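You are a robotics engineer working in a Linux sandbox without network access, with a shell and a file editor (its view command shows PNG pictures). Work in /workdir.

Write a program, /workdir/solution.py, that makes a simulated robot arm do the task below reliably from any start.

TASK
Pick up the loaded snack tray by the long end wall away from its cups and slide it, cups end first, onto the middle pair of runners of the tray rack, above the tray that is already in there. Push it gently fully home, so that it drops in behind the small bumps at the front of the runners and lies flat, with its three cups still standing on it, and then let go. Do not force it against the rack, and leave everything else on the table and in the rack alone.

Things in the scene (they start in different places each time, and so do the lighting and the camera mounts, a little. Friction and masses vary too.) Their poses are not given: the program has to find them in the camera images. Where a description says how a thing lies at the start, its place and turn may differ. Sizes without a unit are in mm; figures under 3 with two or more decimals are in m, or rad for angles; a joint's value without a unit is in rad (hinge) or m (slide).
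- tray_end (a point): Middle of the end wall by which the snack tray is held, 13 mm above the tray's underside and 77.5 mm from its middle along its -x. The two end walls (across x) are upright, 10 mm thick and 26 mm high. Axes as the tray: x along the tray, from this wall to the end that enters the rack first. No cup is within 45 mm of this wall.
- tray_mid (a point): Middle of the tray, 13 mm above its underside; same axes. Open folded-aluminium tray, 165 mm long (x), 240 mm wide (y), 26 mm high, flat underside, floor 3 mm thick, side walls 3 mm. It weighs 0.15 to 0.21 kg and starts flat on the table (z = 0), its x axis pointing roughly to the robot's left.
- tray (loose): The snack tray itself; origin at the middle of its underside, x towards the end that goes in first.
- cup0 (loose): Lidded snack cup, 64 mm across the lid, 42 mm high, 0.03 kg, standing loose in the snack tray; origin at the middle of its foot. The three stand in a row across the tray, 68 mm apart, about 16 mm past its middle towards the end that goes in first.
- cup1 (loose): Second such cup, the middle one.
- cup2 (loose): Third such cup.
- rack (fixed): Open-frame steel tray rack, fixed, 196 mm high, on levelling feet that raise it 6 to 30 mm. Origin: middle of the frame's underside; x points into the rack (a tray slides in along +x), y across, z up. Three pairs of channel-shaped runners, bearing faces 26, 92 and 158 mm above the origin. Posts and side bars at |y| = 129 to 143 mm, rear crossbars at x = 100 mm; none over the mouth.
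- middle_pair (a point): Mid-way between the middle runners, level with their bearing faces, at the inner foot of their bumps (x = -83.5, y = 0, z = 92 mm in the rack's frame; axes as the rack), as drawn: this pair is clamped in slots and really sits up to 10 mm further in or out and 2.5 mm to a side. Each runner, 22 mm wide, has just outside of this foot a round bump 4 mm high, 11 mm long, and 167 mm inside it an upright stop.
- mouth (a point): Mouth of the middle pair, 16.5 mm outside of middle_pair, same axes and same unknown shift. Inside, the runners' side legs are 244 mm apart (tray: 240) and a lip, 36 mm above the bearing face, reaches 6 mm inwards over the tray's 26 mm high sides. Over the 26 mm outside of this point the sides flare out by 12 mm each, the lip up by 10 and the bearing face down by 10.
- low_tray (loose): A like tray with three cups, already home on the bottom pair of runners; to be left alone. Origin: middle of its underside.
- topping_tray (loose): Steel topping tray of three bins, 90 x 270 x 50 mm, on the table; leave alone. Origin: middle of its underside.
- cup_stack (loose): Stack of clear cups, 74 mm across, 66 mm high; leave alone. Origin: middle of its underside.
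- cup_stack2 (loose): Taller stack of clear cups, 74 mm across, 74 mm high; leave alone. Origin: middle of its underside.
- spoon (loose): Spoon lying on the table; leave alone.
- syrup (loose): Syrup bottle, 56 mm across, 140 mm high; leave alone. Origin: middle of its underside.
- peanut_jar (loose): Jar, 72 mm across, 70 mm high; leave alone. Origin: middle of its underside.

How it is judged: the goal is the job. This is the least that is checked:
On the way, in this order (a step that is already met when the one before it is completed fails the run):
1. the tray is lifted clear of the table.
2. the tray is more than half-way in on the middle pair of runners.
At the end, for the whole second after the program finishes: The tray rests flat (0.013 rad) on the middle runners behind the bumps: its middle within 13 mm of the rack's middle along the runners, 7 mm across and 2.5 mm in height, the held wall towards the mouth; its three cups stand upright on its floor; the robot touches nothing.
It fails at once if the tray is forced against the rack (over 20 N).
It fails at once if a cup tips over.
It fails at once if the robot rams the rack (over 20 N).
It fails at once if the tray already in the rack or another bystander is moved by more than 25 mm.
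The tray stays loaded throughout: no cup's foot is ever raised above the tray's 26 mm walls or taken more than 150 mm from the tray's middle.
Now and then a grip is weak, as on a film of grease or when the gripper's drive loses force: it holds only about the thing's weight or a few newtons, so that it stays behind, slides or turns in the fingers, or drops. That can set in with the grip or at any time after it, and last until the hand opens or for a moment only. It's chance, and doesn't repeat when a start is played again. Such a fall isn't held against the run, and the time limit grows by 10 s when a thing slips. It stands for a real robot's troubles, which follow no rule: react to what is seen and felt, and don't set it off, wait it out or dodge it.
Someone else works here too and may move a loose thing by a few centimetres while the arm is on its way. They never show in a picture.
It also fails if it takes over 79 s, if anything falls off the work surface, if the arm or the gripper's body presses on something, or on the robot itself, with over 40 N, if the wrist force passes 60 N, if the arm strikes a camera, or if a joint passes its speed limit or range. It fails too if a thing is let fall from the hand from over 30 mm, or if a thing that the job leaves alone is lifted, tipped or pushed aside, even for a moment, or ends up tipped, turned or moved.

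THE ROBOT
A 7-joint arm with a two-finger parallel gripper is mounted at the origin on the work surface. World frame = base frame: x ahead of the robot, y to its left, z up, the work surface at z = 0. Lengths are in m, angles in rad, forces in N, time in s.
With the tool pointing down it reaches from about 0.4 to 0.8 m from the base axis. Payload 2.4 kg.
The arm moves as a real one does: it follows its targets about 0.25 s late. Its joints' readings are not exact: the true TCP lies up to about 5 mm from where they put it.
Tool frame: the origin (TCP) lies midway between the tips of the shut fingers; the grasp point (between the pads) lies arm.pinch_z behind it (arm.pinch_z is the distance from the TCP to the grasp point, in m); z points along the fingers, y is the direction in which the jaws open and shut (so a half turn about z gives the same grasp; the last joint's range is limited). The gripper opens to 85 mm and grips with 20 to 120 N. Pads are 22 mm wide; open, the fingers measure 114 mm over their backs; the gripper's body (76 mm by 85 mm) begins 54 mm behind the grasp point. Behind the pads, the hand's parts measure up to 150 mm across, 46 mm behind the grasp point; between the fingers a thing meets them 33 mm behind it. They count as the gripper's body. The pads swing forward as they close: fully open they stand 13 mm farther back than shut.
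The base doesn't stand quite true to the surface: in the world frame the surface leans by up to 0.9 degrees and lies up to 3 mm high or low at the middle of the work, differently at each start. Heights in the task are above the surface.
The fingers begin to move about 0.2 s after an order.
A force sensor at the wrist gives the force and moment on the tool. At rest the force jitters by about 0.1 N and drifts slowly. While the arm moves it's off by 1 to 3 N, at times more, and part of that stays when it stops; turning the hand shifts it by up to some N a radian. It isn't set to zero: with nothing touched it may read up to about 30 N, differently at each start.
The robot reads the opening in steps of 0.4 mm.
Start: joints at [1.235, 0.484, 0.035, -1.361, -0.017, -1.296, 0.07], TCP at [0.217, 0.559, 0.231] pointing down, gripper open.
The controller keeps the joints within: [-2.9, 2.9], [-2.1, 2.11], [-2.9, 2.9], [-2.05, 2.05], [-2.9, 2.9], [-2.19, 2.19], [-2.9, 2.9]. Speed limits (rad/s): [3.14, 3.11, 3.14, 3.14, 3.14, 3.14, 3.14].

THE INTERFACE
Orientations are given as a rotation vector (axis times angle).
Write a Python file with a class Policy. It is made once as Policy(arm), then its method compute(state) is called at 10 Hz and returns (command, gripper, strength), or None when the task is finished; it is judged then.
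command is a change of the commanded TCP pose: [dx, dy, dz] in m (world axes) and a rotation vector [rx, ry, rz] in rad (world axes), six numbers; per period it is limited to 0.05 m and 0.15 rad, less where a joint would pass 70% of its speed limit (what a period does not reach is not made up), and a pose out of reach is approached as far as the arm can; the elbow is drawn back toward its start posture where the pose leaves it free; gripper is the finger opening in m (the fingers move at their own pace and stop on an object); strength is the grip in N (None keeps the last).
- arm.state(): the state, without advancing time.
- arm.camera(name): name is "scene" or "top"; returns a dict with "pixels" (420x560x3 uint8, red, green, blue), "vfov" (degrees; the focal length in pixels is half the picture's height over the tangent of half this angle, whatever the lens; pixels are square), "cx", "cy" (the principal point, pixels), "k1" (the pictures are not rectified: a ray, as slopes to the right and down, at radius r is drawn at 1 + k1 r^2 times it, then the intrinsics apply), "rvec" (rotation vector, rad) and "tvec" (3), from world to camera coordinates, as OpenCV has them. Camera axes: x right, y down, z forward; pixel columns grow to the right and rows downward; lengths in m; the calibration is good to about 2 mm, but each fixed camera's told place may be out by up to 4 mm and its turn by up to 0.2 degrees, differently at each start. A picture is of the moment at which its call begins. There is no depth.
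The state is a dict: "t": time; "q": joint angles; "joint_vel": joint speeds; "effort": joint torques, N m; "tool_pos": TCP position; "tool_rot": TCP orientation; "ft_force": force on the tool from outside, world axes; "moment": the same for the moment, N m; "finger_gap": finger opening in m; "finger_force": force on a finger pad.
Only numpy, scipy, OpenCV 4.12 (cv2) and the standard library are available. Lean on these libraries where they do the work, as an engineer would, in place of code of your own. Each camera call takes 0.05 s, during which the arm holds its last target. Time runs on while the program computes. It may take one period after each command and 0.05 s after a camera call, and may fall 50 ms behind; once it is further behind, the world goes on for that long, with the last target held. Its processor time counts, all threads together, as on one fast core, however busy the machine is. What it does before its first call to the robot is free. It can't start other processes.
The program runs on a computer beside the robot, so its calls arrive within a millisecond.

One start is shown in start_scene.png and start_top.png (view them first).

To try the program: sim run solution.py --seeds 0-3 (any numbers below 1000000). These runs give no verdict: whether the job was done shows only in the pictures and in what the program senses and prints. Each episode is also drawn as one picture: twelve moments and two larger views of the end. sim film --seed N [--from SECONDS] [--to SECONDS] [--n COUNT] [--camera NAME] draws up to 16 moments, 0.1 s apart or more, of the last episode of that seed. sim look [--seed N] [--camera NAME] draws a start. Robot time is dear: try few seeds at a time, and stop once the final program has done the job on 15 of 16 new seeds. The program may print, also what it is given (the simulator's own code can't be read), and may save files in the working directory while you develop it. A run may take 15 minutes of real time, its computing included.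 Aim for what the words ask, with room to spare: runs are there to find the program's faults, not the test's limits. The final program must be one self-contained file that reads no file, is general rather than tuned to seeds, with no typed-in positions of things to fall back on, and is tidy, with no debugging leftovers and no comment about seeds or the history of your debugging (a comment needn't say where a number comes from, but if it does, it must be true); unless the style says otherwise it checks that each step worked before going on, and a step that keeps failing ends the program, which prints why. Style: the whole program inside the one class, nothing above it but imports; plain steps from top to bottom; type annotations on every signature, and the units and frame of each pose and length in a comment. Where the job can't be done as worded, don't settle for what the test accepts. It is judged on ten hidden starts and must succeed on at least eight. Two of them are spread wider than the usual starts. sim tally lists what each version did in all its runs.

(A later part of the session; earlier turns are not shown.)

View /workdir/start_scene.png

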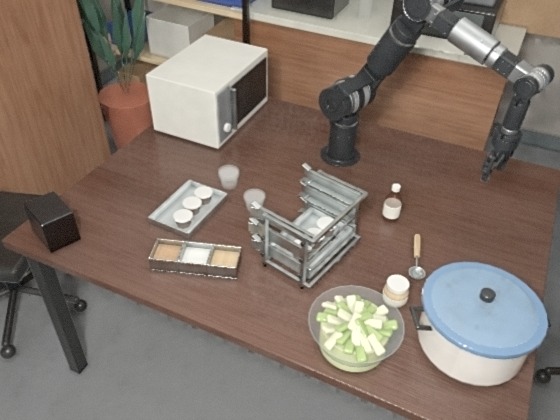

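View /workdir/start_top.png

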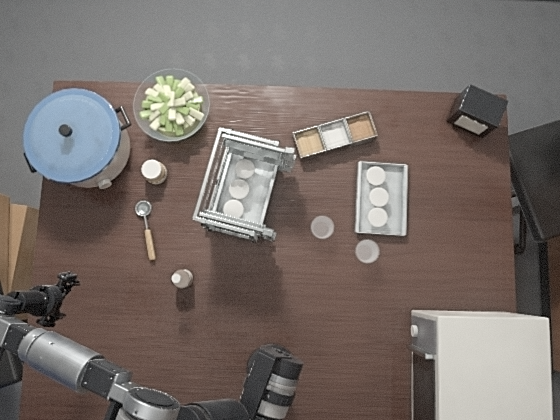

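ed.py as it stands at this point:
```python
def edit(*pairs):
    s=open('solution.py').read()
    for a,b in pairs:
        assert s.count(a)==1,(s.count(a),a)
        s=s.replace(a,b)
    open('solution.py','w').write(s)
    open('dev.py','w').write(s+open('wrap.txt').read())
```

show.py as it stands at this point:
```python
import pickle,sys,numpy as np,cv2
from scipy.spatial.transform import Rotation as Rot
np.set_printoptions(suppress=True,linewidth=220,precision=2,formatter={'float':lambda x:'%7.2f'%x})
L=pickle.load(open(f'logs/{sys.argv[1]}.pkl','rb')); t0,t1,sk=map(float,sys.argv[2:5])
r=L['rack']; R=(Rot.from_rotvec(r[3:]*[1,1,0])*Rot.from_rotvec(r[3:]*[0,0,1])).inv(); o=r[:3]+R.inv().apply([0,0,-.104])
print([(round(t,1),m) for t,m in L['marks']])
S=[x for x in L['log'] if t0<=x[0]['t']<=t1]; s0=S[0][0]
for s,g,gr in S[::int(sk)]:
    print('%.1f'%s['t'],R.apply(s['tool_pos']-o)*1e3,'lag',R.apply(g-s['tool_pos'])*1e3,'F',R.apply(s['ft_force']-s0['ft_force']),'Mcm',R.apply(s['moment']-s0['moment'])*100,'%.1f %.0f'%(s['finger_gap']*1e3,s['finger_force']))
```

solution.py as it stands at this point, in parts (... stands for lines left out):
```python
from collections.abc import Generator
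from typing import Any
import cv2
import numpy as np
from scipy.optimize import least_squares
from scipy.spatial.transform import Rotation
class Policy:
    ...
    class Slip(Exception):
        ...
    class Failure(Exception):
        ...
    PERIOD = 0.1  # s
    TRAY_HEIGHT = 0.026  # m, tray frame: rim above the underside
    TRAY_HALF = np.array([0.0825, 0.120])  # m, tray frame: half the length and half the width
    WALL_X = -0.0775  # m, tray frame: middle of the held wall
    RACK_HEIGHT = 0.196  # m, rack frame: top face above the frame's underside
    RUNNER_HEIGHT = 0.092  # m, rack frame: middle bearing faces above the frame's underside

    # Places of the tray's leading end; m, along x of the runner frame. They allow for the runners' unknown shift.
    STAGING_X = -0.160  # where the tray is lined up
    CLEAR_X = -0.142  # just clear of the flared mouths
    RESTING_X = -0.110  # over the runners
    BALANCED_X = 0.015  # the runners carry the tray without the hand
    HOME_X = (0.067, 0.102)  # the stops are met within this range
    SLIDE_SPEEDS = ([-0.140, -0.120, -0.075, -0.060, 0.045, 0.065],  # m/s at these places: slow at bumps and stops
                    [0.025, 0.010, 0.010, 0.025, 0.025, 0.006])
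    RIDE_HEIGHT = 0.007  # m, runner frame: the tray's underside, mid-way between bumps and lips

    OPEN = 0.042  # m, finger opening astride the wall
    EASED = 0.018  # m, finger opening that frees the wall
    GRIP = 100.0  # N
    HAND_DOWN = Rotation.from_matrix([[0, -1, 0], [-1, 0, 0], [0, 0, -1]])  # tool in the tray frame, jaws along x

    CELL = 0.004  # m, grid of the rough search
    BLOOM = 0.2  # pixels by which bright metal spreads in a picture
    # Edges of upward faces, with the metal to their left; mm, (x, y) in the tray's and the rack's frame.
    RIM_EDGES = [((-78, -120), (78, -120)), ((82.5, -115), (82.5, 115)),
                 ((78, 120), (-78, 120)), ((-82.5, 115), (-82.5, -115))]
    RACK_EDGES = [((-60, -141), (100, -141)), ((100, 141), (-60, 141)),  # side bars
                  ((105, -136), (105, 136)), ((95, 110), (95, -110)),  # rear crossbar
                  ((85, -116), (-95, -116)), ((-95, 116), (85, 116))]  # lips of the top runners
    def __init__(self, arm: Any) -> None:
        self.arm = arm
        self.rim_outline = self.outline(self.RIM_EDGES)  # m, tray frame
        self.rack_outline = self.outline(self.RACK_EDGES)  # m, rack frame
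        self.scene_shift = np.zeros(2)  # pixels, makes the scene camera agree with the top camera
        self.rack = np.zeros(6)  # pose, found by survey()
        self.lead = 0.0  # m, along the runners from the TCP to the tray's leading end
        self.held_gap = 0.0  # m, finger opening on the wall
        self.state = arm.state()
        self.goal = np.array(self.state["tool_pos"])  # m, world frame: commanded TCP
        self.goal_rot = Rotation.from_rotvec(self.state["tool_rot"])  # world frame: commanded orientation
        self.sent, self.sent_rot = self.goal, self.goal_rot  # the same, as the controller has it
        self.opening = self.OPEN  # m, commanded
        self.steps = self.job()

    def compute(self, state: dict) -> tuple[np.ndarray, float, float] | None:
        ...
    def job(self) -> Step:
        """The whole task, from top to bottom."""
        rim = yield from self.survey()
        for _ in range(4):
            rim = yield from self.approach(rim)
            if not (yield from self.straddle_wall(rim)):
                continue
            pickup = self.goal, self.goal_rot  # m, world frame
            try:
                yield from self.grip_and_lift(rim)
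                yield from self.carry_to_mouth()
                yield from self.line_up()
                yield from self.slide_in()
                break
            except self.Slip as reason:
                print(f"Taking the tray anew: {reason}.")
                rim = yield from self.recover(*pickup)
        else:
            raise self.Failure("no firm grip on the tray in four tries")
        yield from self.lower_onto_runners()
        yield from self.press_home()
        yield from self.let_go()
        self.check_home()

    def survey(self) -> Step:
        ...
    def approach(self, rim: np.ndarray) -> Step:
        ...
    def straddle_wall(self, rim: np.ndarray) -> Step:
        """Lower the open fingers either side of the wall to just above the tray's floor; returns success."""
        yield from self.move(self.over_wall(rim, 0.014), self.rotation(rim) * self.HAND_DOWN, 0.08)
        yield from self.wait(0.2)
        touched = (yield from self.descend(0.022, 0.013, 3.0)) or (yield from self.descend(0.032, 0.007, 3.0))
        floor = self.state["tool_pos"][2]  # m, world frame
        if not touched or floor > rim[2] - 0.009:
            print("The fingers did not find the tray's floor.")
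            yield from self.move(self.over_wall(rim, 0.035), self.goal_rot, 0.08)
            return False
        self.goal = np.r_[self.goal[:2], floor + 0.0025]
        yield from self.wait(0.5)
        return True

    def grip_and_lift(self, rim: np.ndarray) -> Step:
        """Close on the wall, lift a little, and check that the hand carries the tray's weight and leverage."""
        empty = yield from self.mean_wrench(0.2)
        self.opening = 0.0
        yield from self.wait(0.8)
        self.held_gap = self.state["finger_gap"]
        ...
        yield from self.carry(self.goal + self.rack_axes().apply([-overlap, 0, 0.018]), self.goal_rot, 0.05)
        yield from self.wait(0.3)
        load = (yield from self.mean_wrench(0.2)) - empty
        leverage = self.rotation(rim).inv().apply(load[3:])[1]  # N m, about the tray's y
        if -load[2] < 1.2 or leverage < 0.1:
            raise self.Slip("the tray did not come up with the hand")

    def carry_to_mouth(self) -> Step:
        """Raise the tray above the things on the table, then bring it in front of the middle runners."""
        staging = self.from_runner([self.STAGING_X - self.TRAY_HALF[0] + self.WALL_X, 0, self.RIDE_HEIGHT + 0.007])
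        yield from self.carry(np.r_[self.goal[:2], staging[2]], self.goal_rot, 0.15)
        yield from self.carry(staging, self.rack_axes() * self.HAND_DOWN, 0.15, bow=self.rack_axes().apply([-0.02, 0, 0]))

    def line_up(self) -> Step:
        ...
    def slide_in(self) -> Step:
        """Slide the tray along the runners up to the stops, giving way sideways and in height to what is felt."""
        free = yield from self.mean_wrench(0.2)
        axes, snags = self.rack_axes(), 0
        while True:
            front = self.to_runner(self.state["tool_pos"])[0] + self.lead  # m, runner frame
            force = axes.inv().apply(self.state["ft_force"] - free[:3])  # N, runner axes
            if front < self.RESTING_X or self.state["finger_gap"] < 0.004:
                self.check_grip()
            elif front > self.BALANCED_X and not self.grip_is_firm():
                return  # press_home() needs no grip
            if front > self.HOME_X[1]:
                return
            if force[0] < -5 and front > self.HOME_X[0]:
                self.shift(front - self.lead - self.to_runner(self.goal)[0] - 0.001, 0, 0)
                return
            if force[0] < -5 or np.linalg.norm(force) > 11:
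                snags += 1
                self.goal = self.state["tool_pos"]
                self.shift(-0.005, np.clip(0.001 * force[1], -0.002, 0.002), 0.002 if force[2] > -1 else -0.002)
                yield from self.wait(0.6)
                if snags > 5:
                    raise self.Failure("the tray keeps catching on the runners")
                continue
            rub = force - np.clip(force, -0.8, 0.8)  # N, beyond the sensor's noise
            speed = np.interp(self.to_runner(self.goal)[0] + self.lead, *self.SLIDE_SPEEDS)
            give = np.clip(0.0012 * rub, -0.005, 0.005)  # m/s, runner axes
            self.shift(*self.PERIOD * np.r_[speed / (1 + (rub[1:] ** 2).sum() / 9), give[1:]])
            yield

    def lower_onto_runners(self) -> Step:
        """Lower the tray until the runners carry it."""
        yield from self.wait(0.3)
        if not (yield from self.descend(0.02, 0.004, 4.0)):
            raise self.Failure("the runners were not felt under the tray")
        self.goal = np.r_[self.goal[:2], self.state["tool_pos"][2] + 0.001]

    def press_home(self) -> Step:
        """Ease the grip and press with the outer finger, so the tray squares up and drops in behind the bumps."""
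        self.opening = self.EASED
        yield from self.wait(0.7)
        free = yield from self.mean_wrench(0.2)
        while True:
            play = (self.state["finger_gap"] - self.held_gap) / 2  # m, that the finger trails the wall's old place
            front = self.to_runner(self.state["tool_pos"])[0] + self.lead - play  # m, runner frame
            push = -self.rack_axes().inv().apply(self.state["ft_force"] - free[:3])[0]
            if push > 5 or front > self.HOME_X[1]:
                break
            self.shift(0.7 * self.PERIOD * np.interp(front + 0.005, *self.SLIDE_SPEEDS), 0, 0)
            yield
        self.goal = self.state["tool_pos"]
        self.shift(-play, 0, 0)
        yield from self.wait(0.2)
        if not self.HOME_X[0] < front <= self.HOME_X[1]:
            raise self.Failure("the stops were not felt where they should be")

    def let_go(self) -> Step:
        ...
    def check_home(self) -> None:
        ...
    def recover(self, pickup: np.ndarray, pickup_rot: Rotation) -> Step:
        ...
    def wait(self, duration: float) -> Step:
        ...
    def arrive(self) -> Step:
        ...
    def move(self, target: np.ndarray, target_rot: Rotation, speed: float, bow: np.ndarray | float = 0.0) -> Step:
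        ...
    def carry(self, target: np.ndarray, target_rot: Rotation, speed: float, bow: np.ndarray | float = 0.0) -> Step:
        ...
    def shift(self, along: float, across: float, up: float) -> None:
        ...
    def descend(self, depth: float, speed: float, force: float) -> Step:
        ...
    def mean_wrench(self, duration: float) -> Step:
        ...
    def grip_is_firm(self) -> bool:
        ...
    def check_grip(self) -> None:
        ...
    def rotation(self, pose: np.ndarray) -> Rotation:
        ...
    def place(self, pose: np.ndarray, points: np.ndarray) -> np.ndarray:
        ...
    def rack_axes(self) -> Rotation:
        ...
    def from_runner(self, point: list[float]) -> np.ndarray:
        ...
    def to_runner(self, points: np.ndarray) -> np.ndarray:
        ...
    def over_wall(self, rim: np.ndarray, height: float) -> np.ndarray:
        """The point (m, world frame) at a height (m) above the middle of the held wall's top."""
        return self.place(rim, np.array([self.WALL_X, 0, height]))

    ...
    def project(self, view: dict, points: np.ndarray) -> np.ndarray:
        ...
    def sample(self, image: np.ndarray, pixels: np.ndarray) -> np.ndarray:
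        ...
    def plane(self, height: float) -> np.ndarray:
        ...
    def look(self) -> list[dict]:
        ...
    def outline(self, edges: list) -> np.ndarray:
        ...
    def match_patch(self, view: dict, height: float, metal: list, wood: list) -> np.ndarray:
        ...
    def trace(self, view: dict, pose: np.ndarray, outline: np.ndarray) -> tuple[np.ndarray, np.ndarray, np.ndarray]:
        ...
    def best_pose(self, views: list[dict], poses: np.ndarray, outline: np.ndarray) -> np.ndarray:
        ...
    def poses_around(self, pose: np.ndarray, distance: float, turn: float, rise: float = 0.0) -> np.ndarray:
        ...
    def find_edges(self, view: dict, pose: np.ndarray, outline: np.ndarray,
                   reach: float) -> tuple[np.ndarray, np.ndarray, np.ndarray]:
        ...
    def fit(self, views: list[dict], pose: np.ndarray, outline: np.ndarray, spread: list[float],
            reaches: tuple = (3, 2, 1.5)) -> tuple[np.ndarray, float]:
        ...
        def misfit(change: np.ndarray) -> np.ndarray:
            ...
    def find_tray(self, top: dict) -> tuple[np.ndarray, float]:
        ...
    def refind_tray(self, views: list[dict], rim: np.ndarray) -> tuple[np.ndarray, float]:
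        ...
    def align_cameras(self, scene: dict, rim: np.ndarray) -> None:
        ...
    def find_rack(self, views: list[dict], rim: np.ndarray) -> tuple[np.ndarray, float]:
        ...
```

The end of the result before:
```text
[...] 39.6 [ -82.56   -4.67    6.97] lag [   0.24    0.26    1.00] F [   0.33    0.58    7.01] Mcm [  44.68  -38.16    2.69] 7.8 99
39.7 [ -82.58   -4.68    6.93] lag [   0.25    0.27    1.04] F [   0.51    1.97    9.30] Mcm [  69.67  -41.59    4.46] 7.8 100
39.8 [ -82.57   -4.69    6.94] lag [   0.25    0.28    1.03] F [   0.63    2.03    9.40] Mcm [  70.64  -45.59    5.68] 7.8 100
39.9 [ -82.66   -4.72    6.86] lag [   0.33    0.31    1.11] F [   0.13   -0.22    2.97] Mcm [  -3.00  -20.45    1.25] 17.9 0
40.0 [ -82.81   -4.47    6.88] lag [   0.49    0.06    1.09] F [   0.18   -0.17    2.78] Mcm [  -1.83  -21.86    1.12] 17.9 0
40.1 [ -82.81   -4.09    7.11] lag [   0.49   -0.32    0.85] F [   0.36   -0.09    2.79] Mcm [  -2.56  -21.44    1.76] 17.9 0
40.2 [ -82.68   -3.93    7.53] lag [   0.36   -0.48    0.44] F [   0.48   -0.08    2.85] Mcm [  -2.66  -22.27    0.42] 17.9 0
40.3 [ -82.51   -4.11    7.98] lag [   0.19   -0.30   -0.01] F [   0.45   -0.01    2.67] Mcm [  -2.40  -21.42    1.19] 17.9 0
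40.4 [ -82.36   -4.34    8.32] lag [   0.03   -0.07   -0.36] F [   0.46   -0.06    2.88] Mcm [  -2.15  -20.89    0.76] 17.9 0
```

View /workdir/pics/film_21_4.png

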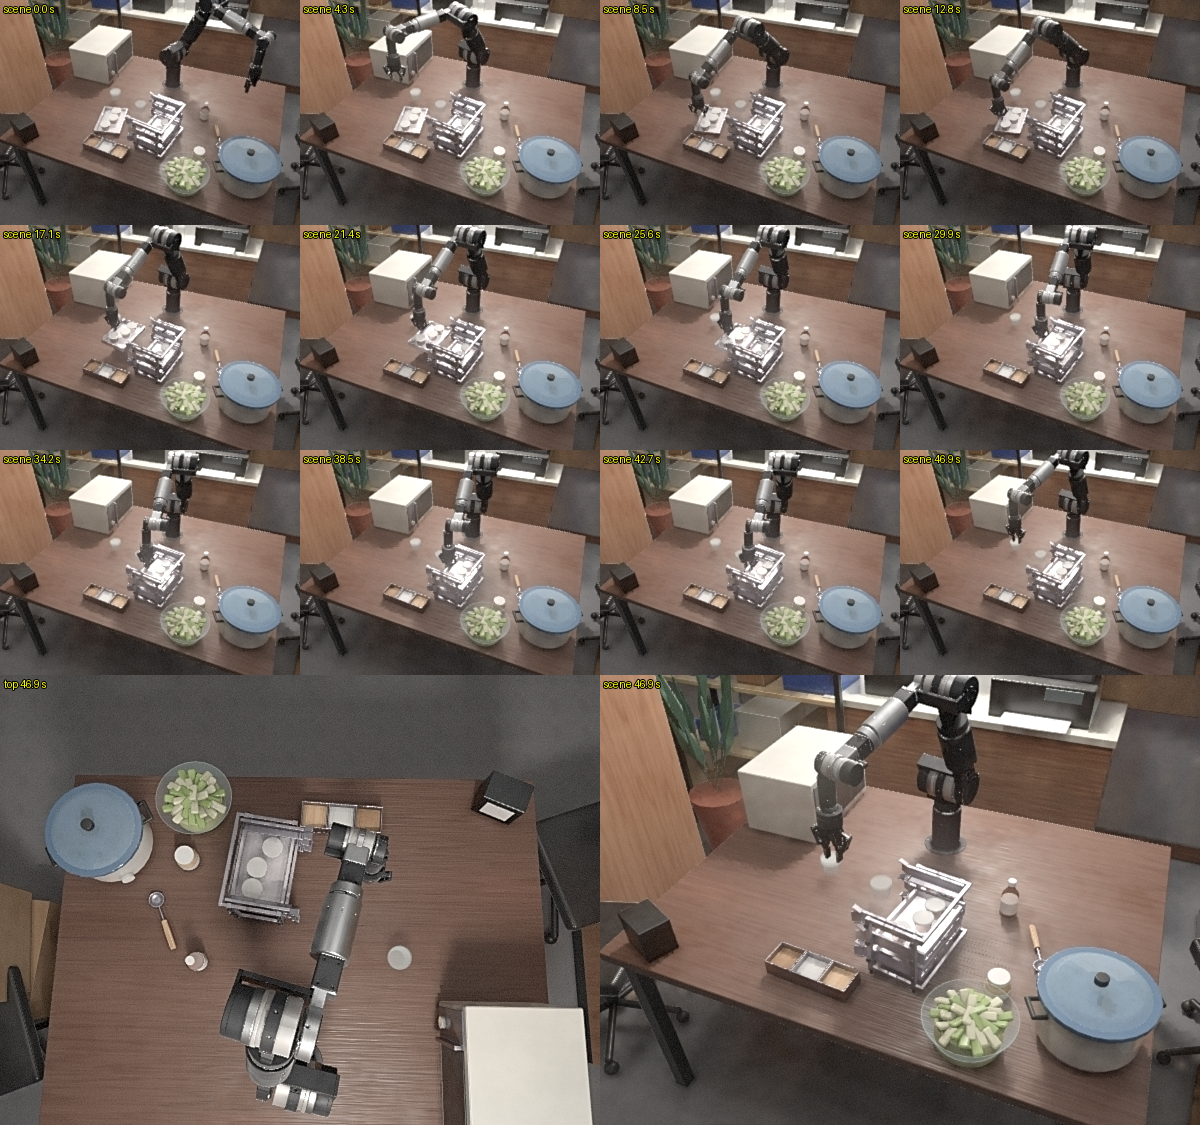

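```bash
cd /workdir; python3 - <<'E'
from ed import edit
edit(('(0.067, 0.102)','(0.067, 0.110)'),('self.descend(0.02, 0.004, 4.0)','self.descend(0.02, 0.004, 3.3)'))
E
sim run dev.py --seeds 5-12 | grep -v -E "drawn|printed|let_go|carry_to"
```

```text
seed 5: ran (46.82 s, 0.22 s of it while the program computed)
  peaks (forces smoothed over 0.04 s; joint_speed as a share of its limit): {'wrist_N': 8.19, 'joint_speed': 0.24}
    tag 17379
       fit t6.2 [-276.4  -21.6 -103.4] [-0.45 -0.22 29.12] 0.77 tcp-> [ 67.5  37.3 -35.3]
    12.8 straddle_wall tcp [-343.6  -59.4 -103.1] front -343.6 F [-0.8 -0.4 -0.4] [0.5 2.2 7.5]
       fit t17.7 [-239.4    2.1   10.9] [ 0.61 -0.27 -0.47] 0.65 tcp-> [80.2  2.4 21.9]
    37.3 slide_in tcp [-68.1  -2.4  11.3] front 94.7 F [-5.3 -1.1 -1.7] [0.3 2.3 0.4]
    39.5 lower_onto_runners tcp [-68.7  -2.8   4.9] front 94.1 F [ 0.  -1.2 -0.8] [6.3 0.7 3.2]
    42.3 press_home tcp [-64.4  -2.7   7.2] front 98.4 F [-7.2 -0.  -1.9] [0.4 1.5 2.5]
       fit t45.4 [9.7 0.  0. ] [ 0.  -0.  -0.2] 0.98 tcp-> [ 297.5    2.7 -102. ]
    The tray is home.
seed 6: ran (46.24 s, 0.24 s of it while the program computed)
  peaks (forces smoothed over 0.04 s; joint_speed as a share of its limit): {'wrist_N': 12.29, 'joint_speed': 0.24}
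    tag 21321
       fit t6.3 [-382.8   47.4 -114.5] [-0.49  0.36 -5.92] 0.77 tcp-> [ 76.6  -8.7 -35.7]
    12.2 straddle_wall tcp [-459.7   55.1 -108.4] front -459.7 F [-0.7 -0.5 -0.3] [ 2.1  1.8 12.2]
       fit t17.8 [-242.1    1.5    6.6] [ 0.72 -0.43  0.01] 0.74 tcp-> [77.8  1.6 17.6]
    36.5 slide_in tcp [-70.1  -1.9  17. ] front 90.4 F [-5.2 -0.8 -0.7] [0.7 0.6 0.7]
    39.0 lower_onto_runners tcp [-71.   -2.3   9.4] front 89.5 F [ 0. -0. -1.] [7.1 1.5 5.4]
    41.7 press_home tcp [-66.3  -2.   11.4] front 94.1 F [-6.6 -1.6 -6.6] [0.4 0.  0. ]
       fit t44.8 [ 6.5  0.1 -0. ] [-0.    0.   -0.11] 0.98 tcp-> [ 295.8    2.5 -106.2]
    The tray is home.
seed 7: ran (49.3 s, 0.2 s of it while the program computed)
  peaks (forces smoothed over 0.04 s; joint_speed as a share of its limit): {'wrist_N': 10.96, 'joint_speed': 0.29}
    tag 14078
       fit t6.8 [-634.8  122.2 -107. ] [ 0.12  0.11 -7.1 ] 0.85 tcp-> [ 76.2  -9.7 -34.4]
    13.3 straddle_wall tcp [-711.5  131.9 -107.5] front -711.5 F [-0.7 -0.4 -0.7] [ 3.1  1.4 10.8]
       fit t21.7 [-242.1    1.8   11.2] [ 0.12 -0.1   0.16] 0.76 tcp-> [78.   1.8 23. ]
    40.3 slide_in tcp [-71.7  -1.5  10.6] front 88.9 F [-5.4 -0.1 -0.7] [0.4 0.9 1.4]
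    41.9 lower_onto_runners tcp [-72.4  -1.9   6.6] front 88.2 F [ 0.  -0.5 -1.2] [7.  0.2 3. ]
    44.8 press_home tcp [-67.9  -1.7   7.8] front 92.6 F [-8.  -1.1 -6.1] [0.  0.4 0. ]
       fit t47.9 [ 4.9 -0.   0. ] [-0.   -0.   -0.13] 1.0 tcp-> [ 296.7    1.5 -101.7]
    The tray is home.
seed 8: ran (45.51 s, 0.21 s of it while the program computed)
  peaks (forces smoothed over 0.04 s; joint_speed as a share of its limit): {'wrist_N': 10.94, 'joint_speed': 0.25}
    tag 09740
       fit t6.4 [-438.3  -63.4 -121.6] [-0.24 -0.98 -2.05] 0.65 tcp-> [ 78.4  -3.4 -33. ]
    12.3 straddle_wall tcp [-515.2  -60.6 -119.3] front -515.2 F [-0.6 -0.4 -0.4] [ 1.3  2.5 10.6]
       fit t18.6 [-243.    -0.5    6.3] [ 0.31  0.57 -0.12] 0.79 tcp-> [77.4 -0.6 18.2]
    36.0 slide_in tcp [-76.9   1.7  14. ] front 82.8 F [-6.4 -0.2 -0.4] [0.3 2.3 0.9]
    38.1 lower_onto_runners tcp [-78.    1.6   8.1] front 81.7 F [ 0.   0.  -1.2] [6.8 2.  3.3]
    41.0 press_home tcp [-73.1   1.6   9.1] front 86.6 F [-6.9 -3.  -5.4] [0.5 0.1 0.3]
       fit t44.1 [-1.1 -0.   0. ] [ 0.  -0.   0.2] 1.0 tcp-> [ 296.5   -2.  -102.7]
    The tray is home.
seed 9: ran (48.83 s, 0.23 s of it while the program computed)
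  peaks (forces smoothed over 0.04 s; joint_speed as a share of its limit): {'wrist_N': 11.34, 'joint_speed': 0.27}
    tag 17065
       fit t6.6 [-492.4  141.2 -114.1] [-0.27 -0.    7.34] 0.82 tcp-> [ 76.9   9.8 -34.7]
    12.4 straddle_wall tcp [-568.9  131.1 -109.1] front -568.9 F [-0.3 -0.2 -0.4] [ 2.2  1.6 10.6]
       fit t19.4 [-239.6    1.     7.2] [ 0.49 -0.03 -0.06] 0.68 tcp-> [80.3  1.  18.8]
    38.6 slide_in tcp [-69.8  -1.5  14.7] front 93.0 F [-6.7 -1.  -0.4] [0.2 0.7 0.7]
    41.6 lower_onto_runners tcp [-70.6  -1.8   5.2] front 92.1 F [ 0.  -0.4 -0.6] [7.4 1.1 4.8]
    44.3 press_home tcp [-66.   -1.5   6.7] front 96.8 F [-6.2 -1.9 -7.8] [0.3 0.  0. ]
       fit t47.4 [ 8.9 -0.  -0. ] [-0.   -0.   -0.18] 0.86 tcp-> [ 298.1    1.7 -100.8]
    The tray is home.
seed 10: ran (47.43 s, 0.23 s of it while the program computed)
  peaks (forces smoothed over 0.04 s; joint_speed as a share of its limit): {'wrist_N': 7.31, 'joint_speed': 0.23}
    tag 32980
       fit t6.3 [-301.3 -112.7 -113.3] [-0.66 -0.42 28.17] 0.79 tcp-> [ 68.8  36.  -34.5]
    12.3 straddle_wall tcp [-369.4 -149.5 -111. ] front -369.4 F [-0.7 -0.3 -0.8] [0.4 1.9 6.9]
       fit t18.1 [-242.     0.7    7.3] [ 1.01 -0.41 -0.15] 0.76 tcp-> [77.7  0.8 19.3]
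    37.8 slide_in tcp [-63.9  -1.8  14.1] front 96.4 F [-5.8 -1.5 -1.2] [0.7 0.  1. ]
    40.1 lower_onto_runners tcp [-64.8  -2.    7.2] front 95.5 F [ 0.  -0.6 -1.7] [7.8 0.4 2.7]
    42.9 press_home tcp [-60.2  -1.9   8.3] front 100.1 F [-7.  -1.  -2.1] [0.3 1.1 0.1]
       fit t46.0 [10.7  0.1  0. ] [-0.   -0.    0.01] 0.93 tcp-> [ 295.7    1.7 -102. ]
    The tray is home.
seed 11: ran (44.33 s, 0.23 s of it while the program computed)
  peaks (forces smoothed over 0.04 s; joint_speed as a share of its limit): {'wrist_N': 9.35, 'joint_speed': 0.24}
    tag 20176
       fit t6.2 [-341.    61.5 -101.7] [  0.19  -0.39 -15.42] 0.77 tcp-> [ 74.9 -20.4 -33.9]
    12.2 straddle_wall tcp [-415.4   82.2  -99.4] front -415.4 F [-0.8 -0.8 -0.5] [1.2 0.9 9.1]
       fit t17.6 [-239.9   -0.7    9.6] [0.15 0.02 0.23] 0.77 tcp-> [80.3 -1.1 21.5]
    34.5 slide_in tcp [-84.2   1.   11.7] front 78.6 F [-5.1 -1.4 -0.5] [0.7 0.5 0.5]
    36.9 lower_onto_runners tcp [-85.5   1.    4.4] front 77.3 F [ 0.  -0.3 -0.7] [7.2 1.  5.1]
    39.8 press_home tcp [-80.4   1.    5.8] front 82.4 F [-6.1 -2.4 -5.4] [0.8 0.  0. ]
       fit t42.9 [-6.1 -0.   0. ] [-0.    0.   -0.09] 1.0 tcp-> [297.8  -0.8 -99.7]
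    The tray is home.
seed 12: ran (42.75 s, 0.25 s of it while the program computed)
  peaks (forces smoothed over 0.04 s; joint_speed as a share of its limit): {'wrist_N': 9.03, 'joint_speed': 0.25}
    tag 21952
       fit t6.0 [-330.1   17.  -105.3] [ 0.45 -0.33  4.89] 0.75 tcp-> [ 77.6   7.  -34.2]
    11.1 straddle_wall tcp [-407.    10.6  -95.7] front -407.0 F [-1.7 -0.5 -0.2] [0.7 0.6 8. ]
       fit t15.9 [-239.3    0.2    1.9] [ 0.11  0.7  -0.09] 0.7 tcp-> [81.4  0.2 13.8]
    33.4 slide_in tcp [-82.2   0.9  18.2] front 81.5 F [-5.3 -0.3 -0.9] [0.4 1.6 0.4]
    35.5 lower_onto_runners tcp [-83.3   0.6  12.5] front 80.4 F [ 0.  -0.7 -1. ] [7.5 1.2 7.2]
    38.2 press_home tcp [-78.3   0.8  13.7] front 85.4 F [-6.4 -2.5 -9.2] [0.2 0.1 0. ]
       fit t41.4 [-3.5  0.1 -0. ] [ 0.   -0.    0.04] 1.0 tcp-> [ 299.4   -1.  -107.3]
    The tray is home.
8 run
```

```bash
cd /workdir; python3 - <<'E'
from ed import edit
edit(('''        yield from self.wait(0.2)
        touched =''','''        free = yield from self.mean_wrench(0.2)
        touched ='''),
('''            print("The fingers did not find the tray's floor.")
''','''            print("The fingers did not find the tray's floor.")
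            if touched:  # a finger stands on the wall: next time aim further to that finger's side
                felt = (yield from self.mean_wrench(0.1)) - free
                moment = felt[3:] + np.cross([0, 0, self.SENSOR_Z], felt[:3])  # N m, about the TCP, world axes
                self.aim -= 0.012 * np.sign(self.rotation(rim).inv().apply(moment)[1])
'''),
('''np.array([self.WALL_X, 0, height])''','''np.array([self.WALL_X + self.aim, 0, height])'''),
('''        self.lead = 0.0 ''','''        self.aim = 0.0  # m, along the tray's x: where the wall was felt, from where it was seen
        self.lead = 0.0 '''),
('''    GRIP = 100.0  # N
''','''    GRIP = 100.0  # N
    SENSOR_Z = 0.17  # m, tool frame: the wrist's moments are taken about a point this far behind the TCP
'''))
E
cat > inj.txt <<'E'

_B2=Policy
class Policy(_B2):
    done=False; on=False
    def survey(s):
        rim=yield from super().survey()
        s.mode={'16418':'lift','19602':'carry','05724':'early','17601':'mid'}.get(s.tag,'none'); print('mode',s.mode)
        if s.mode in('lift','early'): rim=rim+[.025,-.03,0,0,0,.15]
        if s.mode=='mid': s.aim=.022
        return rim
    def compute(s,st):
        r=super().compute(st)
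        if r is None or s.cur is None: return r
        front=s.to_runner(st['tool_pos'])[0]+s.lead; dt=st['t']-s.L['marks'][-1][0]
        if not s.done and {'lift':s.cur=='grip_and_lift' and dt>1.05,'carry':s.cur=='carry_to_mouth' and dt>.5,'early':s.cur=='slide_in' and front>-.07,'mid':s.cur=='slide_in' and front>-.02}.get(s.mode): s.done=s.on=True; print('inject',st['t'])
        if s.on and r[1]>0: s.on=False
        if s.on: return r[0],0.0102,20.
        return r
E
cat dev.py inj.txt > devi.py; sim run devi.py --seeds 1-4 | grep -v -E "printed|let_go"
```

```text
seed 1: stopped at 79.00 s: out of time (79.0 s, 1.12 s of it while the program computed)
  peaks (forces smoothed over 0.04 s; joint_speed as a share of its limit): {'wrist_N': 11.22, 'joint_speed': 0.62}
    tag 16418
    mode lift
       fit t6.5 [-401.8 -114.8 -103.5] [-0.69 -0.03 20.63] 0.85 tcp-> [ 94.2  66.1 -36.2]
       fit t7.8 [-401.7 -114.9 -103.5] [-0.69 -0.03 20.65] 0.85 tcp-> [ 72.2  27.2 -35.5]
    14.0 straddle_wall tcp [-474.  -142.4 -100.6] front -474.0 F [-0.5 -0.1 -0.7] [ 1.5  2.9 10.6]
    Taking the tray anew: the grip gave way.
       fit t18.3 [-390.1 -110.2 -103.6] [-0.69 -0.03 20.9 ] 0.98 tcp-> [ 203.2   31.1 -154.4]
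       fit t18.3 [-390.1 -110.3 -103.6] [-0.69 -0.03 20.96] 0.99 tcp-> [ 203.2   30.9 -154.4]
    18.3 recover tcp [-593.3 -141.2   76.9] front -593.3 F [-0.7 -1.1 -2.1] [1.3 0.3 0.4]
       fit t23.8 [-390.3 -110.3 -103.6] [-0.69 -0.03 21.  ] 0.82 tcp-> [ 72.5  27.3 -34.7]
    29.8 straddle_wall tcp [-462.5 -138.2 -101.8] front -462.5 F [-0.4 -0.4 -0.2] [1.3 1.8 8.4]
    inject 30.9083
    Taking the tray anew: the grip gave way.
       fit t34.8 [-379.4 -105.4 -103.6] [-0.69 -0.03 21.26] 1.0 tcp-> [ 202.4   31.7 -153.3]
       fit t34.8 [-379.5 -105.5 -103.6] [-0.69 -0.03 21.32] 1.0 tcp-> [ 202.4   31.6 -153.3]
    34.8 recover tcp [-581.8 -137.1   75.7] front -581.8 F [-0.9 -0.9 -0.1] [0.7 0.8 1.7]
       fit t40.2 [-379.6 -105.4 -103.6] [-0.69 -0.03 21.33] 0.78 tcp-> [ 72.4  27.9 -34.7]
    46.2 straddle_wall tcp [-451.7 -133.8 -101.7] front -451.7 F [-0.3 -1.  -0.6] [1.1 1.9 8.8]
    Taking the tray anew: the grip gave way.
       fit t50.5 [-368.3 -100.5 -103.6] [-0.69 -0.03 21.54] 1.0 tcp-> [ 202.7   32.2 -153.3]
       fit t50.5 [-368.4 -100.5 -103.6] [-0.69 -0.03 21.57] 1.0 tcp-> [ 202.6   32.1 -153.3]
    50.5 recover tcp [-570.9 -132.6   75.7] front -570.9 F [-0.4 -0.4 -0.1] [1.3 0.7 2. ]
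       fit t56.0 [-368.5 -100.4 -103.6] [-0.69 -0.03 21.58] 0.79 tcp-> [ 72.2  28.3 -35.2]
    62.0 straddle_wall tcp [-440.6 -129.1 -101.6] front -440.6 F [-0.7 -0.6 -0.6] [0.3 1.2 6.6]
    67.3 carry_to_mouth tcp [-328.5   -6.7   14.5] front -328.5 F [-0.8 -0.7 -0.6] [0.9 0.8 0.6]
       fit t67.9 [-235.4    3.6    7.4] [ 1.25 -0.02  0.01] 0.78 tcp-> [85.5  4.1 19.4]
seed 2: ran (66.57 s, 0.47 s of it while the program computed)
  peaks (forces smoothed over 0.04 s; joint_speed as a share of its limit): {'wrist_N': 11.74, 'joint_speed': 0.59}
    tag 19602
    mode carry
       fit t6.6 [-417.6  112.2 -110.6] [0.4  0.82 6.46] 0.82 tcp-> [ 76.5   8.7 -36. ]
    13.2 straddle_wall tcp [-494.9  103.6 -109.5] front -494.9 F [-0.6 -0.4 -0.4] [ 2.   1.5 11.4]
    inject 16.1083
    Taking the tray anew: the grip gave way.
    16.4 carry_to_mouth tcp [-494.5  102.9  -27.1] front -494.5 F [-0.8 -0.6 -1.4] [0.4 0.6 0.4]
       fit t21.3 [-413.7  112.7 -110.7] [0.4  0.82 6.57] 0.8 tcp-> [ 198.5    9.9 -155.4]
       fit t21.3 [-413.7  112.8 -110.7] [0.4  0.81 6.64] 0.9 tcp-> [ 198.5   10.  -155.4]
    21.3 recover tcp [-612.2  102.8   70.7] front -612.2 F [-0.2 -0.7 -0.5] [1.8 1.  3.5]
       fit t26.6 [-413.5  112.7 -110.7] [0.4  0.82 6.62] 0.82 tcp-> [ 76.8   8.9 -36.1]
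    33.1 straddle_wall tcp [-490.9  103.9 -110.6] front -490.9 F [ 0.  -1.  -0.2] [ 2.4  0.9 11.7]
    38.7 carry_to_mouth tcp [-329.5    3.4   14.1] front -329.5 F [-0.7 -0.5 -0.4] [0.8 0.8 1.4]
       fit t39.3 [-239.6    1.8   12.9] [-0.17  0.09  0.21] 0.71 tcp-> [81.2  2.  24.9]
    56.9 slide_in tcp [-82.3  -2.    8.1] front 81.4 F [-6.1 -0.7 -0.7] [0.7 0.7 0.7]
    59.1 lower_onto_runners tcp [-84.5  -2.2   1.7] front 79.3 F [ 0.  -1.  -1.1] [7.7 0.  3.4]
    62.1 press_home tcp [-78.5  -2.1   2.8] front 85.2 F [-6.4 -1.7 -5.3] [0.2 0.  0. ]
       fit t65.2 [-5.2 -0.1 -0. ] [-0.   -0.   -0.05] 1.0 tcp-> [297.2   2.6 -96.6]
    The tray is home.
seed 3: ran (46.09 s, 0.29 s of it while the program computed)
  peaks (forces smoothed over 0.04 s; joint_speed as a share of its limit): {'wrist_N': 13.87, 'joint_speed': 0.25}
    tag 05724
    mode early
       fit t6.3 [-354.7   52.2 -104. ] [ 0.66 -0.34 12.08] 0.81 tcp-> [ 99.5  56.1 -33.9]
       fit t7.7 [-354.6   52.1 -104. ] [ 0.66 -0.34 12.06] 0.78 tcp-> [ 75.6  16.9 -35. ]
    14.2 straddle_wall tcp [-430.2   36.3 -103.6] front -430.2 F [-0.6 -0.1 -0.3] [ 2.   2.4 13.6]
    18.9 carry_to_mouth tcp [-335.7    2.2   14.8] front -335.7 F [-1.1 -1.3 -0.9] [0.7 0.3 0.8]
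       fit t19.5 [-244.1    0.4   12.3] [-0.58 -0.25  0.01] 0.73 tcp-> [76.8  0.1 23.6]
    inject 27.7917
    31.4 slide_in tcp [-142.2   -0.8   10.4] front 17.3 F [-0.5 -1.4 -0.7] [0.5 0.2 0.5]
    33.0 lower_onto_runners tcp [-136.2   -1.1    6.7] front 23.3 F [-0.7 -0.7  0. ] [0.  0.6 4.9]
    41.6 press_home tcp [-77.7  -0.7   8.3] front 81.7 F [-6.9 -0.8 -3.2] [0.6 1.  0. ]
       fit t44.7 [-7.9 -0.1 -0. ] [-0.   -0.    0.06] 0.98 tcp-> [ 293.9    0.4 -102.8]
    The tray is home.
seed 4: ran (51.93 s, 0.33 s of it while the program computed)
  peaks (forces smoothed over 0.04 s; joint_speed as a share of its limit): {'wrist_N': 18.48, 'joint_speed': 0.23}
    tag 17601
    mode mid
       fit t6.2 [-332.7  -20.3 -113.3] [-0.79 -0.13 21.9 ] 0.83 tcp-> [ 51.3  20.2 -35.5]
    The fingers did not find the tray's floor.
    9.6 straddle_wall tcp [-393.2  -44.5  -57.2] front -393.2 F [-0.  -0.4 -0.5] [ 3.3  4.4 16.8]
       fit t10.2 [-332.9  -20.9 -113.3] [-0.79 -0.13 22.12] 0.8 tcp-> [ 62.3  24.5 -36.1]
    15.8 straddle_wall tcp [-394.8  -46.3 -105.8] front -394.8 F [-0.3 -0.4 -0.2] [ 1.3  1.9 11.5]
    20.2 carry_to_mouth tcp [-339.5   -7.3   15.3] front -339.5 F [-0.9 -0.6 -1.2] [0.9 0.8 0.6]
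       fit t20.8 [-243.2    0.6    4.9] [ 0.93 -0.16 -0.07] 0.79 tcp-> [77.2  0.5 16. ]
    inject 31.125
    32.5 slide_in tcp [-143.8   -1.    18.2] front 16.0 F [-1.  -0.5 -1. ] [0.4 0.4 0.7]
    34.6 lower_onto_runners tcp [-137.9   -1.3   12.1] front 21.9 F [-1.  -0.4 -0.4] [0.1 0.1 3.6]
    47.4 press_home tcp [-60.5  -1.2  14.1] front 99.3 F [-5.7 -0.7 -2.4] [1.  0.9 0. ]
       fit t50.5 [10.1  0.1 -0. ] [ 0.    0.   -0.06] 0.95 tcp-> [ 294.4    1.1 -109. ]
    The tray is home.
seed 1 drawn, picture: /workdir/pics/film_33_1.png
seed 2 drawn, picture: /workdir/pics/film_33_2.png
seed 3 drawn, picture: /workdir/pics/film_33_3.png
seed 4 drawn, picture: /workdir/pics/film_33_4.png
4 run
```

```bash
cd /workdir; python3 show.py 16418 14 16.3 1; python3 show.py 16418 46.2 48 1;python3 show.py 16418 62.2 63.6 1; python3 show.py 19602 15.8 19 1; sim film --seed 2 --from 15.8 --to 20 --n 12
```

```text
[(0.0, 'approach'), (7.8, 'straddle_wall'), (14.0, 'grip_and_lift'), (15.1, 'recover'), (18.3, 'approach'), (23.8, 'straddle_wall'), (29.8, 'grip_and_lift'), (31.2, 'recover'), (34.8, 'approach'), (40.2, 'straddle_wall'), (46.2, 'grip_and_lift'), (47.3, 'recover'), (50.5, 'approach'), (56.0, 'straddle_wall'), (62.0, 'grip_and_lift'), (64.3, 'carry_to_mouth'), (67.3, 'line_up'), (69.0, 'slide_in')]
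14.0 [-474.00 -142.40 -100.63] lag [  -0.16   -0.11    0.90] F [   0.00    0.00    0.00] Mcm [   0.00    0.00    0.00] 42.1 0
14.1 [-474.06 -142.45  -99.93] lag [  -0.09   -0.07    0.21] F [   0.10    0.22   -0.14] Mcm [  -0.13    0.46    0.99] 42.1 0
14.2 [-474.08 -142.51  -99.54] lag [  -0.08   -0.01   -0.18] F [   0.30    0.03   -0.10] Mcm [   0.15    0.24    0.12] 42.1 0
14.3 [-474.09 -142.54  -99.33] lag [  -0.06    0.03   -0.40] F [   0.19    0.23   -0.15] Mcm [   0.12    0.67    0.60] 42.1 0
14.4 [-474.10 -142.56  -99.23] lag [  -0.06    0.05   -0.49] F [   0.11    0.31   -0.52] Mcm [  -0.36   -0.48   -0.22] 42.1 0
14.5 [-474.43 -142.59  -99.03] lag [   0.27    0.07   -0.69] F [  -0.60   -0.24    0.63] Mcm [  -7.58   17.99   -0.45] 28.7 1
14.6 [-474.61 -142.59  -98.89] lag [   0.45    0.07   -0.83] F [  -0.64   -0.09    0.59] Mcm [  -6.57   17.71    0.35] 13.8 0
14.7 [-474.51 -142.65  -98.61] lag [   0.36    0.13   -1.11] F [  -0.68    0.40    0.84] Mcm [   0.10   34.08    0.29] 7.8 99
14.8 [-474.38 -142.71  -98.59] lag [   0.22    0.19   -1.13] F [  -0.65    0.32    1.12] Mcm [   0.03   35.98    0.98] 7.8 99
14.9 [-474.24 -142.70  -98.72] lag [   0.09    0.18   -1.00] F [  -0.04    0.29   -3.03] Mcm [  -5.23   17.83   -0.20] 9.0 40
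15.0 [-473.99 -142.75  -98.75] lag [  -0.16    0.24   -0.29] F [  -0.58   -0.04   -0.07] Mcm [  -2.65   19.95    1.13] 9.7 7
15.1 [-474.01 -142.74  -98.76] lag [  -0.15    0.23   -0.28] F [  -0.18    0.11    0.29] Mcm [  -1.37   11.20    1.07] 10.1 7
15.2 [-474.01 -142.77  -98.74] lag [  -0.15    0.26   -0.29] F [   0.02    0.41    0.13] Mcm [   5.53   10.44    0.22] 10.1 7
15.3 [-474.00 -142.77  -98.76] lag [  -0.16    0.26   -0.28] F [  -0.13   -0.08   -0.19] Mcm [  -2.88   12.02    0.80] 10.1 6
15.4 [-473.99 -142.77  -98.75] lag [  -0.16    0.26   -0.29] F [  -0.23   -0.44    0.03] Mcm [ -10.61   12.49   -0.14] 10.1 6
15.5 [-474.01 -142.76  -98.75] lag [  -0.15    0.25   -0.28] F [  -0.25   -0.69   -0.23] Mcm [ -14.24   12.78   -0.33] 10.1 6
15.6 [-474.01 -142.70  -98.75] lag [  -0.15    0.19   -0.28] F [  -0.21   -0.52   -0.12] Mcm [ -14.30   11.52    0.38] 10.1 7
15.7 [-473.94 -142.44  -98.80] lag [  -0.21   -0.07   -0.24] F [   0.08    0.16   -0.36] Mcm [   0.77   -0.62    1.37] 23.1 0
15.8 [-473.95 -142.43  -98.72] lag [  -0.21   -0.08   -0.31] F [  -0.11    0.15   -0.37] Mcm [  -0.23   -0.12    0.73] 38.0 0
15.9 [-474.06 -142.39  -98.55] lag [  -0.10   -0.12   -0.49] F [  -0.04    0.17   -0.34] Mcm [   0.37    0.91    0.30] 42.1 0
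16.0 [-474.06 -142.44  -98.46] lag [  -0.10   -0.04    2.26] F [  -0.05    0.44   -0.50] Mcm [   0.01    0.30   -0.68] 42.1 0
16.1 [-474.08 -142.47  -98.41] lag [  -0.11    0.09   10.41] F [  -0.09    0.39   -0.48] Mcm [   0.67    0.60    0.05] 42.1 0
16.2 [-474.08 -142.47  -97.91] lag [  -0.14    0.24   22.71] F [   0.14    0.41   -0.38] Mcm [   0.13    0.44    0.61] 42.1 0
[(0.0, 'approach'), (7.8, 'straddle_wall'), (14.0, 'grip_and_lift'), (15.1, 'recover'), (18.3, 'approach'), (23.8, 'straddle_wall'), (29.8, 'grip_and_lift'), (31.2, 'recover'), (34.8, 'approach'), (40.2, 'straddle_wall'), (46.2, 'grip_and_lift'), (47.3, 'recover'), (50.5, 'approach'), (56.0, 'straddle_wall'), (62.0, 'grip_and_lift'), (64.3, 'carry_to_mouth'), (67.3, 'line_up'), (69.0, 'slide_in')]
46.3 [-451.74 -133.78 -101.10] lag [   0.03   -0.09    1.35] F [   0.00    0.00    0.00] Mcm [   0.00    0.00    0.00] 42.1 0
46.4 [-451.83 -134.01 -100.57] lag [   0.12    0.13    0.82] F [   0.01   -0.15    0.04] Mcm [  -1.04   -0.04   -0.32] 42.1 0
46.5 [-451.84 -134.02 -100.33] lag [   0.14    0.15    0.59] F [   0.02   -0.21    0.13] Mcm [  -0.95   -0.06   -0.31] 42.1 0
46.6 [-451.83 -134.02 -100.24] lag [   0.13    0.14    0.49] F [  -0.15   -0.13    0.09] Mcm [  -1.37   -0.66    0.39] 42.1 0
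46.7 [-452.09 -134.11 -100.03] lag [   0.39    0.24    0.29] F [  -0.68   -0.53    0.95] Mcm [ -10.11   17.40   -0.69] 28.7 0
46.8 [-452.41 -134.16  -99.84] lag [   0.70    0.29    0.10] F [  -0.85   -0.62    1.07] Mcm [  -8.55   17.94   -0.18] 13.8 0
46.9 [-452.27 -134.30  -99.56] lag [   0.57    0.43   -0.18] F [  -0.28   -0.34   -0.39] Mcm [  -6.74   23.50    0.81] 7.8 99
47.0 [-452.06 -134.32  -99.57] lag [   0.35    0.45   -0.17] F [  -0.42   -0.36    0.22] Mcm [  -5.78   27.68    0.85] 7.8 99
47.1 [-451.77 -134.36  -99.58] lag [   0.06    0.49   -0.16] F [   0.31   -0.12   -1.47] Mcm [  -4.50   16.42    1.84] 9.7 19
47.2 [-451.72 -134.36  -99.58] lag [   0.01    0.49    0.52] F [   0.12   -0.32   -1.15] Mcm [ -12.13   14.49   -0.06] 9.7 13
47.3 [-451.71 -134.33  -99.57] lag [  -0.00    0.46    0.51] F [   0.06   -0.43   -1.13] Mcm [ -10.25   14.61    0.02] 9.7 13
47.4 [-451.71 -134.29  -99.58] lag [  -0.00    0.43    0.52] F [   0.10   -0.53   -1.11] Mcm [ -11.49   13.54   -1.25] 9.7 13
47.5 [-451.72 -134.24  -99.56] lag [   0.01    0.37    0.50] F [   0.08   -0.62   -1.10] Mcm [ -13.56   14.64   -1.84] 9.7 13
47.6 [-451.71 -134.03  -99.54] lag [   0.01    0.17    0.48] F [   0.08   -0.59   -0.96] Mcm [ -12.78   12.99   -2.50] 9.7 13
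47.7 [-451.73 -133.91  -99.55] lag [   0.03    0.04    0.49] F [   0.08   -0.61   -1.00] Mcm [ -12.57   13.55   -2.38] 9.7 13
47.8 [-451.75 -133.84  -99.53] lag [   0.04   -0.02    0.47] F [   0.35   -0.53   -1.04] Mcm [ -13.24   13.59   -2.06] 9.7 13
47.9 [-451.75 -133.64  -99.50] lag [   0.04   -0.22    0.44] F [   0.28   -0.38    0.30] Mcm [  -1.90    0.18   -0.57] 23.1 0
48.0 [-451.75 -133.66  -99.48] lag [   0.05   -0.20    0.42] F [   0.27   -0.42    0.15] Mcm [  -1.64   -0.76    0.24] 38.0 0
[(0.0, 'approach'), (7.8, 'straddle_wall'), (14.0, 'grip_and_lift'), (15.1, 'recover'), (18.3, 'approach'), (23.8, 'straddle_wall'), (29.8, 'grip_and_lift'), (31.2, 'recover'), (34.8, 'approach'), (40.2, 'straddle_wall'), (46.2, 'grip_and_lift'), (47.3, 'recover'), (50.5, 'approach'), (56.0, 'straddle_wall'), (62.0, 'grip_and_lift'), (64.3, 'carry_to_mouth'), (67.3, 'line_up'), (69.0, 'slide_in')]
62.2 [-440.65 -129.13 -100.58] lag [   0.11   -0.04    0.86] F [   0.00    0.00    0.00] Mcm [   0.00    0.00    0.00] 42.1 0
62.3 [-440.63 -129.13 -100.38] lag [   0.08   -0.03    0.67] F [  -0.01    0.22    0.00] Mcm [  -0.49    0.34   -0.62] 42.1 0
62.4 [-440.71 -129.41 -100.12] lag [   0.16    0.25    0.40] F [  -0.02   -0.04   -0.20] Mcm [  -1.48   -0.38   -1.10] 42.1 0
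62.5 [-440.99 -129.70  -99.79] lag [   0.45    0.53    0.07] F [  -1.81    0.05    0.91] Mcm [  -5.63   25.81   -0.82] 28.7 1
62.6 [-441.25 -129.85  -99.56] lag [   0.70    0.68   -0.16] F [  -1.11   -0.02    0.74] Mcm [  -6.93   19.13   -1.06] 13.8 0
62.7 [-441.16 -130.00  -99.25] lag [   0.61    0.84   -0.47] F [  -0.78    0.27   -0.64] Mcm [  -1.80   21.22    1.35] 7.8 99
62.8 [-441.01 -130.04  -99.27] lag [   0.47    0.87   -0.45] F [  -0.77    0.18   -0.38] Mcm [  -2.97   27.91    0.88] 7.8 99
62.9 [-440.92 -130.08  -99.26] lag [   0.37    0.91   -0.46] F [  -0.90    0.08   -0.10] Mcm [  -2.71   29.81    0.26] 7.8 99
63.0 [-440.89 -130.05  -99.25] lag [   0.35    0.88    0.21] F [  -0.69   -0.51   -0.72] Mcm [ -10.62   26.52    0.67] 7.8 98
63.1 [-440.88 -130.03  -99.24] lag [   0.33    0.87    2.15] F [  -0.66   -0.35   -0.89] Mcm [  -8.09   25.98   -1.71] 7.8 98
63.2 [-440.86 -130.01  -99.25] lag [   0.31    0.85    5.09] F [  -0.57   -0.22   -1.11] Mcm [  -8.09   25.20   -1.79] 7.8 98
63.3 [-440.73 -129.78  -99.25] lag [   0.19    0.62    8.53] F [  -0.47   -0.80   -1.03] Mcm [ -16.73   24.65   -1.92] 7.8 98
63.4 [-440.39 -128.98  -98.69] lag [  -0.16   -0.18   11.41] F [  -0.27    0.11   -3.14] Mcm [  -9.77   22.83    0.98] 7.8 98
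63.5 [-440.35 -128.71  -96.32] lag [  -0.20   -0.46   11.97] F [  -0.42    0.19   -3.23] Mcm [  -7.38   22.63   -0.65] 7.8 98
[(0.0, 'approach'), (6.6, 'straddle_wall'), (13.2, 'grip_and_lift'), (15.5, 'carry_to_mouth'), (16.4, 'recover'), (21.3, 'approach'), (26.6, 'straddle_wall'), (33.1, 'grip_and_lift'), (35.4, 'carry_to_mouth'), (38.7, 'line_up'), (40.3, 'slide_in'), (56.9, 'lower_onto_runners'), (59.1, 'press_home'), (62.1, 'let_go'), (65.2, None)]
15.8 [-494.74  103.78  -88.10] lag [   0.15   -0.29   24.22] F [   0.00    0.00    0.00] Mcm [   0.00    0.00    0.00] 7.8 98
15.9 [-494.72  103.76  -83.50] lag [   0.32   -0.35   32.65] F [   0.20   -0.26    0.14] Mcm [  -0.65    0.29    0.63] 7.8 98
16.0 [-494.73  103.65  -75.95] lag [   0.54   -0.32   39.08] F [  -1.01   -0.02    0.36] Mcm [   0.42    0.27    0.21] 7.8 98
16.1 [-494.79  103.49  -65.77] lag [   0.80   -0.25   42.89] F [  -0.39    0.63    0.07] Mcm [  -1.01   -0.50    0.23] 7.8 98
16.2 [-494.81  103.34  -53.68] lag [   1.01   -0.18   43.82] F [  -0.70   -0.54   -0.12] Mcm [   0.64   -0.59    0.22] 7.8 98
16.3 [-494.78  103.20  -40.47] lag [   1.15   -0.10   41.81] F [  -0.01   -0.36    0.96] Mcm [  -0.36   -0.47   -0.72] 7.8 98
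16.4 [-494.54  102.94  -27.08] lag [   0.89    0.16   26.49] F [  -0.83   -0.51   -0.86] Mcm [  -2.61   13.65    0.59] 10.1 14
16.5 [-494.29  102.80  -14.35] lag [   0.57    0.33    8.13] F [  -1.07   -0.30    0.26] Mcm [  -0.24    4.44    0.55] 10.1 11
16.6 [-494.43  102.38   -5.05] lag [   0.61    0.80  -10.05] F [  -0.28    0.07    1.17] Mcm [  -0.68   -1.88    0.52] 10.1 8
16.7 [-494.29  102.43   -2.82] lag [   0.32    0.80  -23.67] F [  -0.77   -0.09    0.41] Mcm [   2.09   -4.54    1.40] 10.1 7
16.8 [-494.40  102.10   -4.50] lag [   0.28    1.20  -35.00] F [  -0.96   -0.23    1.60] Mcm [   0.78   -6.64   -0.28] 10.1 7
16.9 [-494.36  102.12  -11.81] lag [   0.08    1.25  -41.24] F [  -1.20   -0.38    2.45] Mcm [  -0.16   -4.89   -0.17] 10.1 7
17.0 [-493.92  102.62  -22.79] lag [  -0.51    0.80  -43.27] F [  -0.44   -0.83    0.54] Mcm [   0.48   -3.36    0.56] 10.1 8
17.1 [-493.74  102.80  -35.21] lag [  -0.82    0.68  -42.25] F [   0.06   -0.19    0.70] Mcm [   1.44   -1.86    0.87] 10.1 9
17.2 [-493.86  102.93  -48.10] lag [  -0.81    0.60  -38.23] F [  -0.06    0.42    0.13] Mcm [   0.94    0.30   -0.18] 10.1 9
17.3 [-494.04  103.09  -60.70] lag [  -0.69    0.47  -31.26] F [  -0.28   -0.11    0.66] Mcm [   0.30    0.41   -0.30] 10.1 9
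17.4 [-494.17  103.21  -72.04] lag [  -0.59    0.36  -21.85] F [  -0.05   -0.07    0.03] Mcm [   0.17    0.45    0.58] 10.1 9
17.5 [-494.44  103.47  -81.23] lag [  -0.32    0.09  -12.66] F [  -0.66   -0.36   -0.23] Mcm [  -0.59    0.61    0.67] 10.1 9
17.6 [-494.74  103.79  -87.50] lag [  -0.02   -0.22   -6.39] F [  -0.78   -0.36    0.63] Mcm [   0.94    1.43    0.22] 10.1 9
17.7 [-494.73  103.63  -90.76] lag [  -0.06   -0.06   -5.13] F [  -0.93   -0.26    0.19] Mcm [  -0.18    0.49    0.07] 10.1 9
17.8 [-494.78  103.36  -91.96] lag [  -0.04    0.23   -5.93] F [  -0.35    0.00    0.64] Mcm [  -0.41    0.21   -0.27] 10.1 9
17.9 [-494.91  103.17  -92.77] lag [   0.06    0.43   -7.12] F [  -0.58    0.11    0.84] Mcm [   0.02    0.83    0.27] 10.1 9
18.0 [-494.92  103.19  -94.30] lag [   0.04    0.42   -7.59] F [  -0.62   -0.06    0.77] Mcm [   0.83   -0.63    0.12] 10.1 9
18.1 [-494.83  103.34  -96.36] lag [  -0.07    0.28   -7.53] F [  -0.27   -0.15    0.77] Mcm [   0.98   -0.16    1.06] 10.1 9
18.2 [-494.80  103.43  -98.45] lag [  -0.13    0.21   -7.44] F [  -0.46   -0.38    0.86] Mcm [  -0.06    0.95    1.04] 10.1 9
18.3 [-494.83  103.47 -100.48] lag [  -0.14    0.18   -7.41] F [  -0.06   -0.32    0.94] Mcm [  -0.34    0.18   -0.44] 10.1 9
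18.4 [-494.83  103.51 -102.50] lag [  -0.13    0.14   -5.39] F [  -0.19   -0.14    0.94] Mcm [   1.83   -1.25    0.09] 10.1 8
18.5 [-494.87  103.49 -104.41] lag [  -0.09    0.16   -3.47] F [  -0.30   -0.26    1.25] Mcm [   2.33  -11.24    0.66] 10.1 3
18.6 [-494.90  103.52 -105.91] lag [  -0.07    0.13   -1.97] F [  -0.31    0.11    2.94] Mcm [   3.40  -22.08    0.44] 10.1 0
18.7 [-494.97  103.43 -106.49] lag [   0.00    0.22   -1.40] F [  -0.34   -0.17    3.28] Mcm [   4.10  -21.51    0.42] 23.5 0
18.8 [-495.00  103.40 -106.74] lag [   0.04    0.25   -1.15] F [  -0.36   -0.14    3.35] Mcm [   4.59  -21.20    1.06] 38.4 0
18.9 [-494.98  103.44 -106.91] lag [   0.02    0.21   -0.98] F [  -0.35   -0.15    3.11] Mcm [   4.06  -22.06   -0.13] 42.1 0
picture: /workdir/pics/part_0_2.png
```

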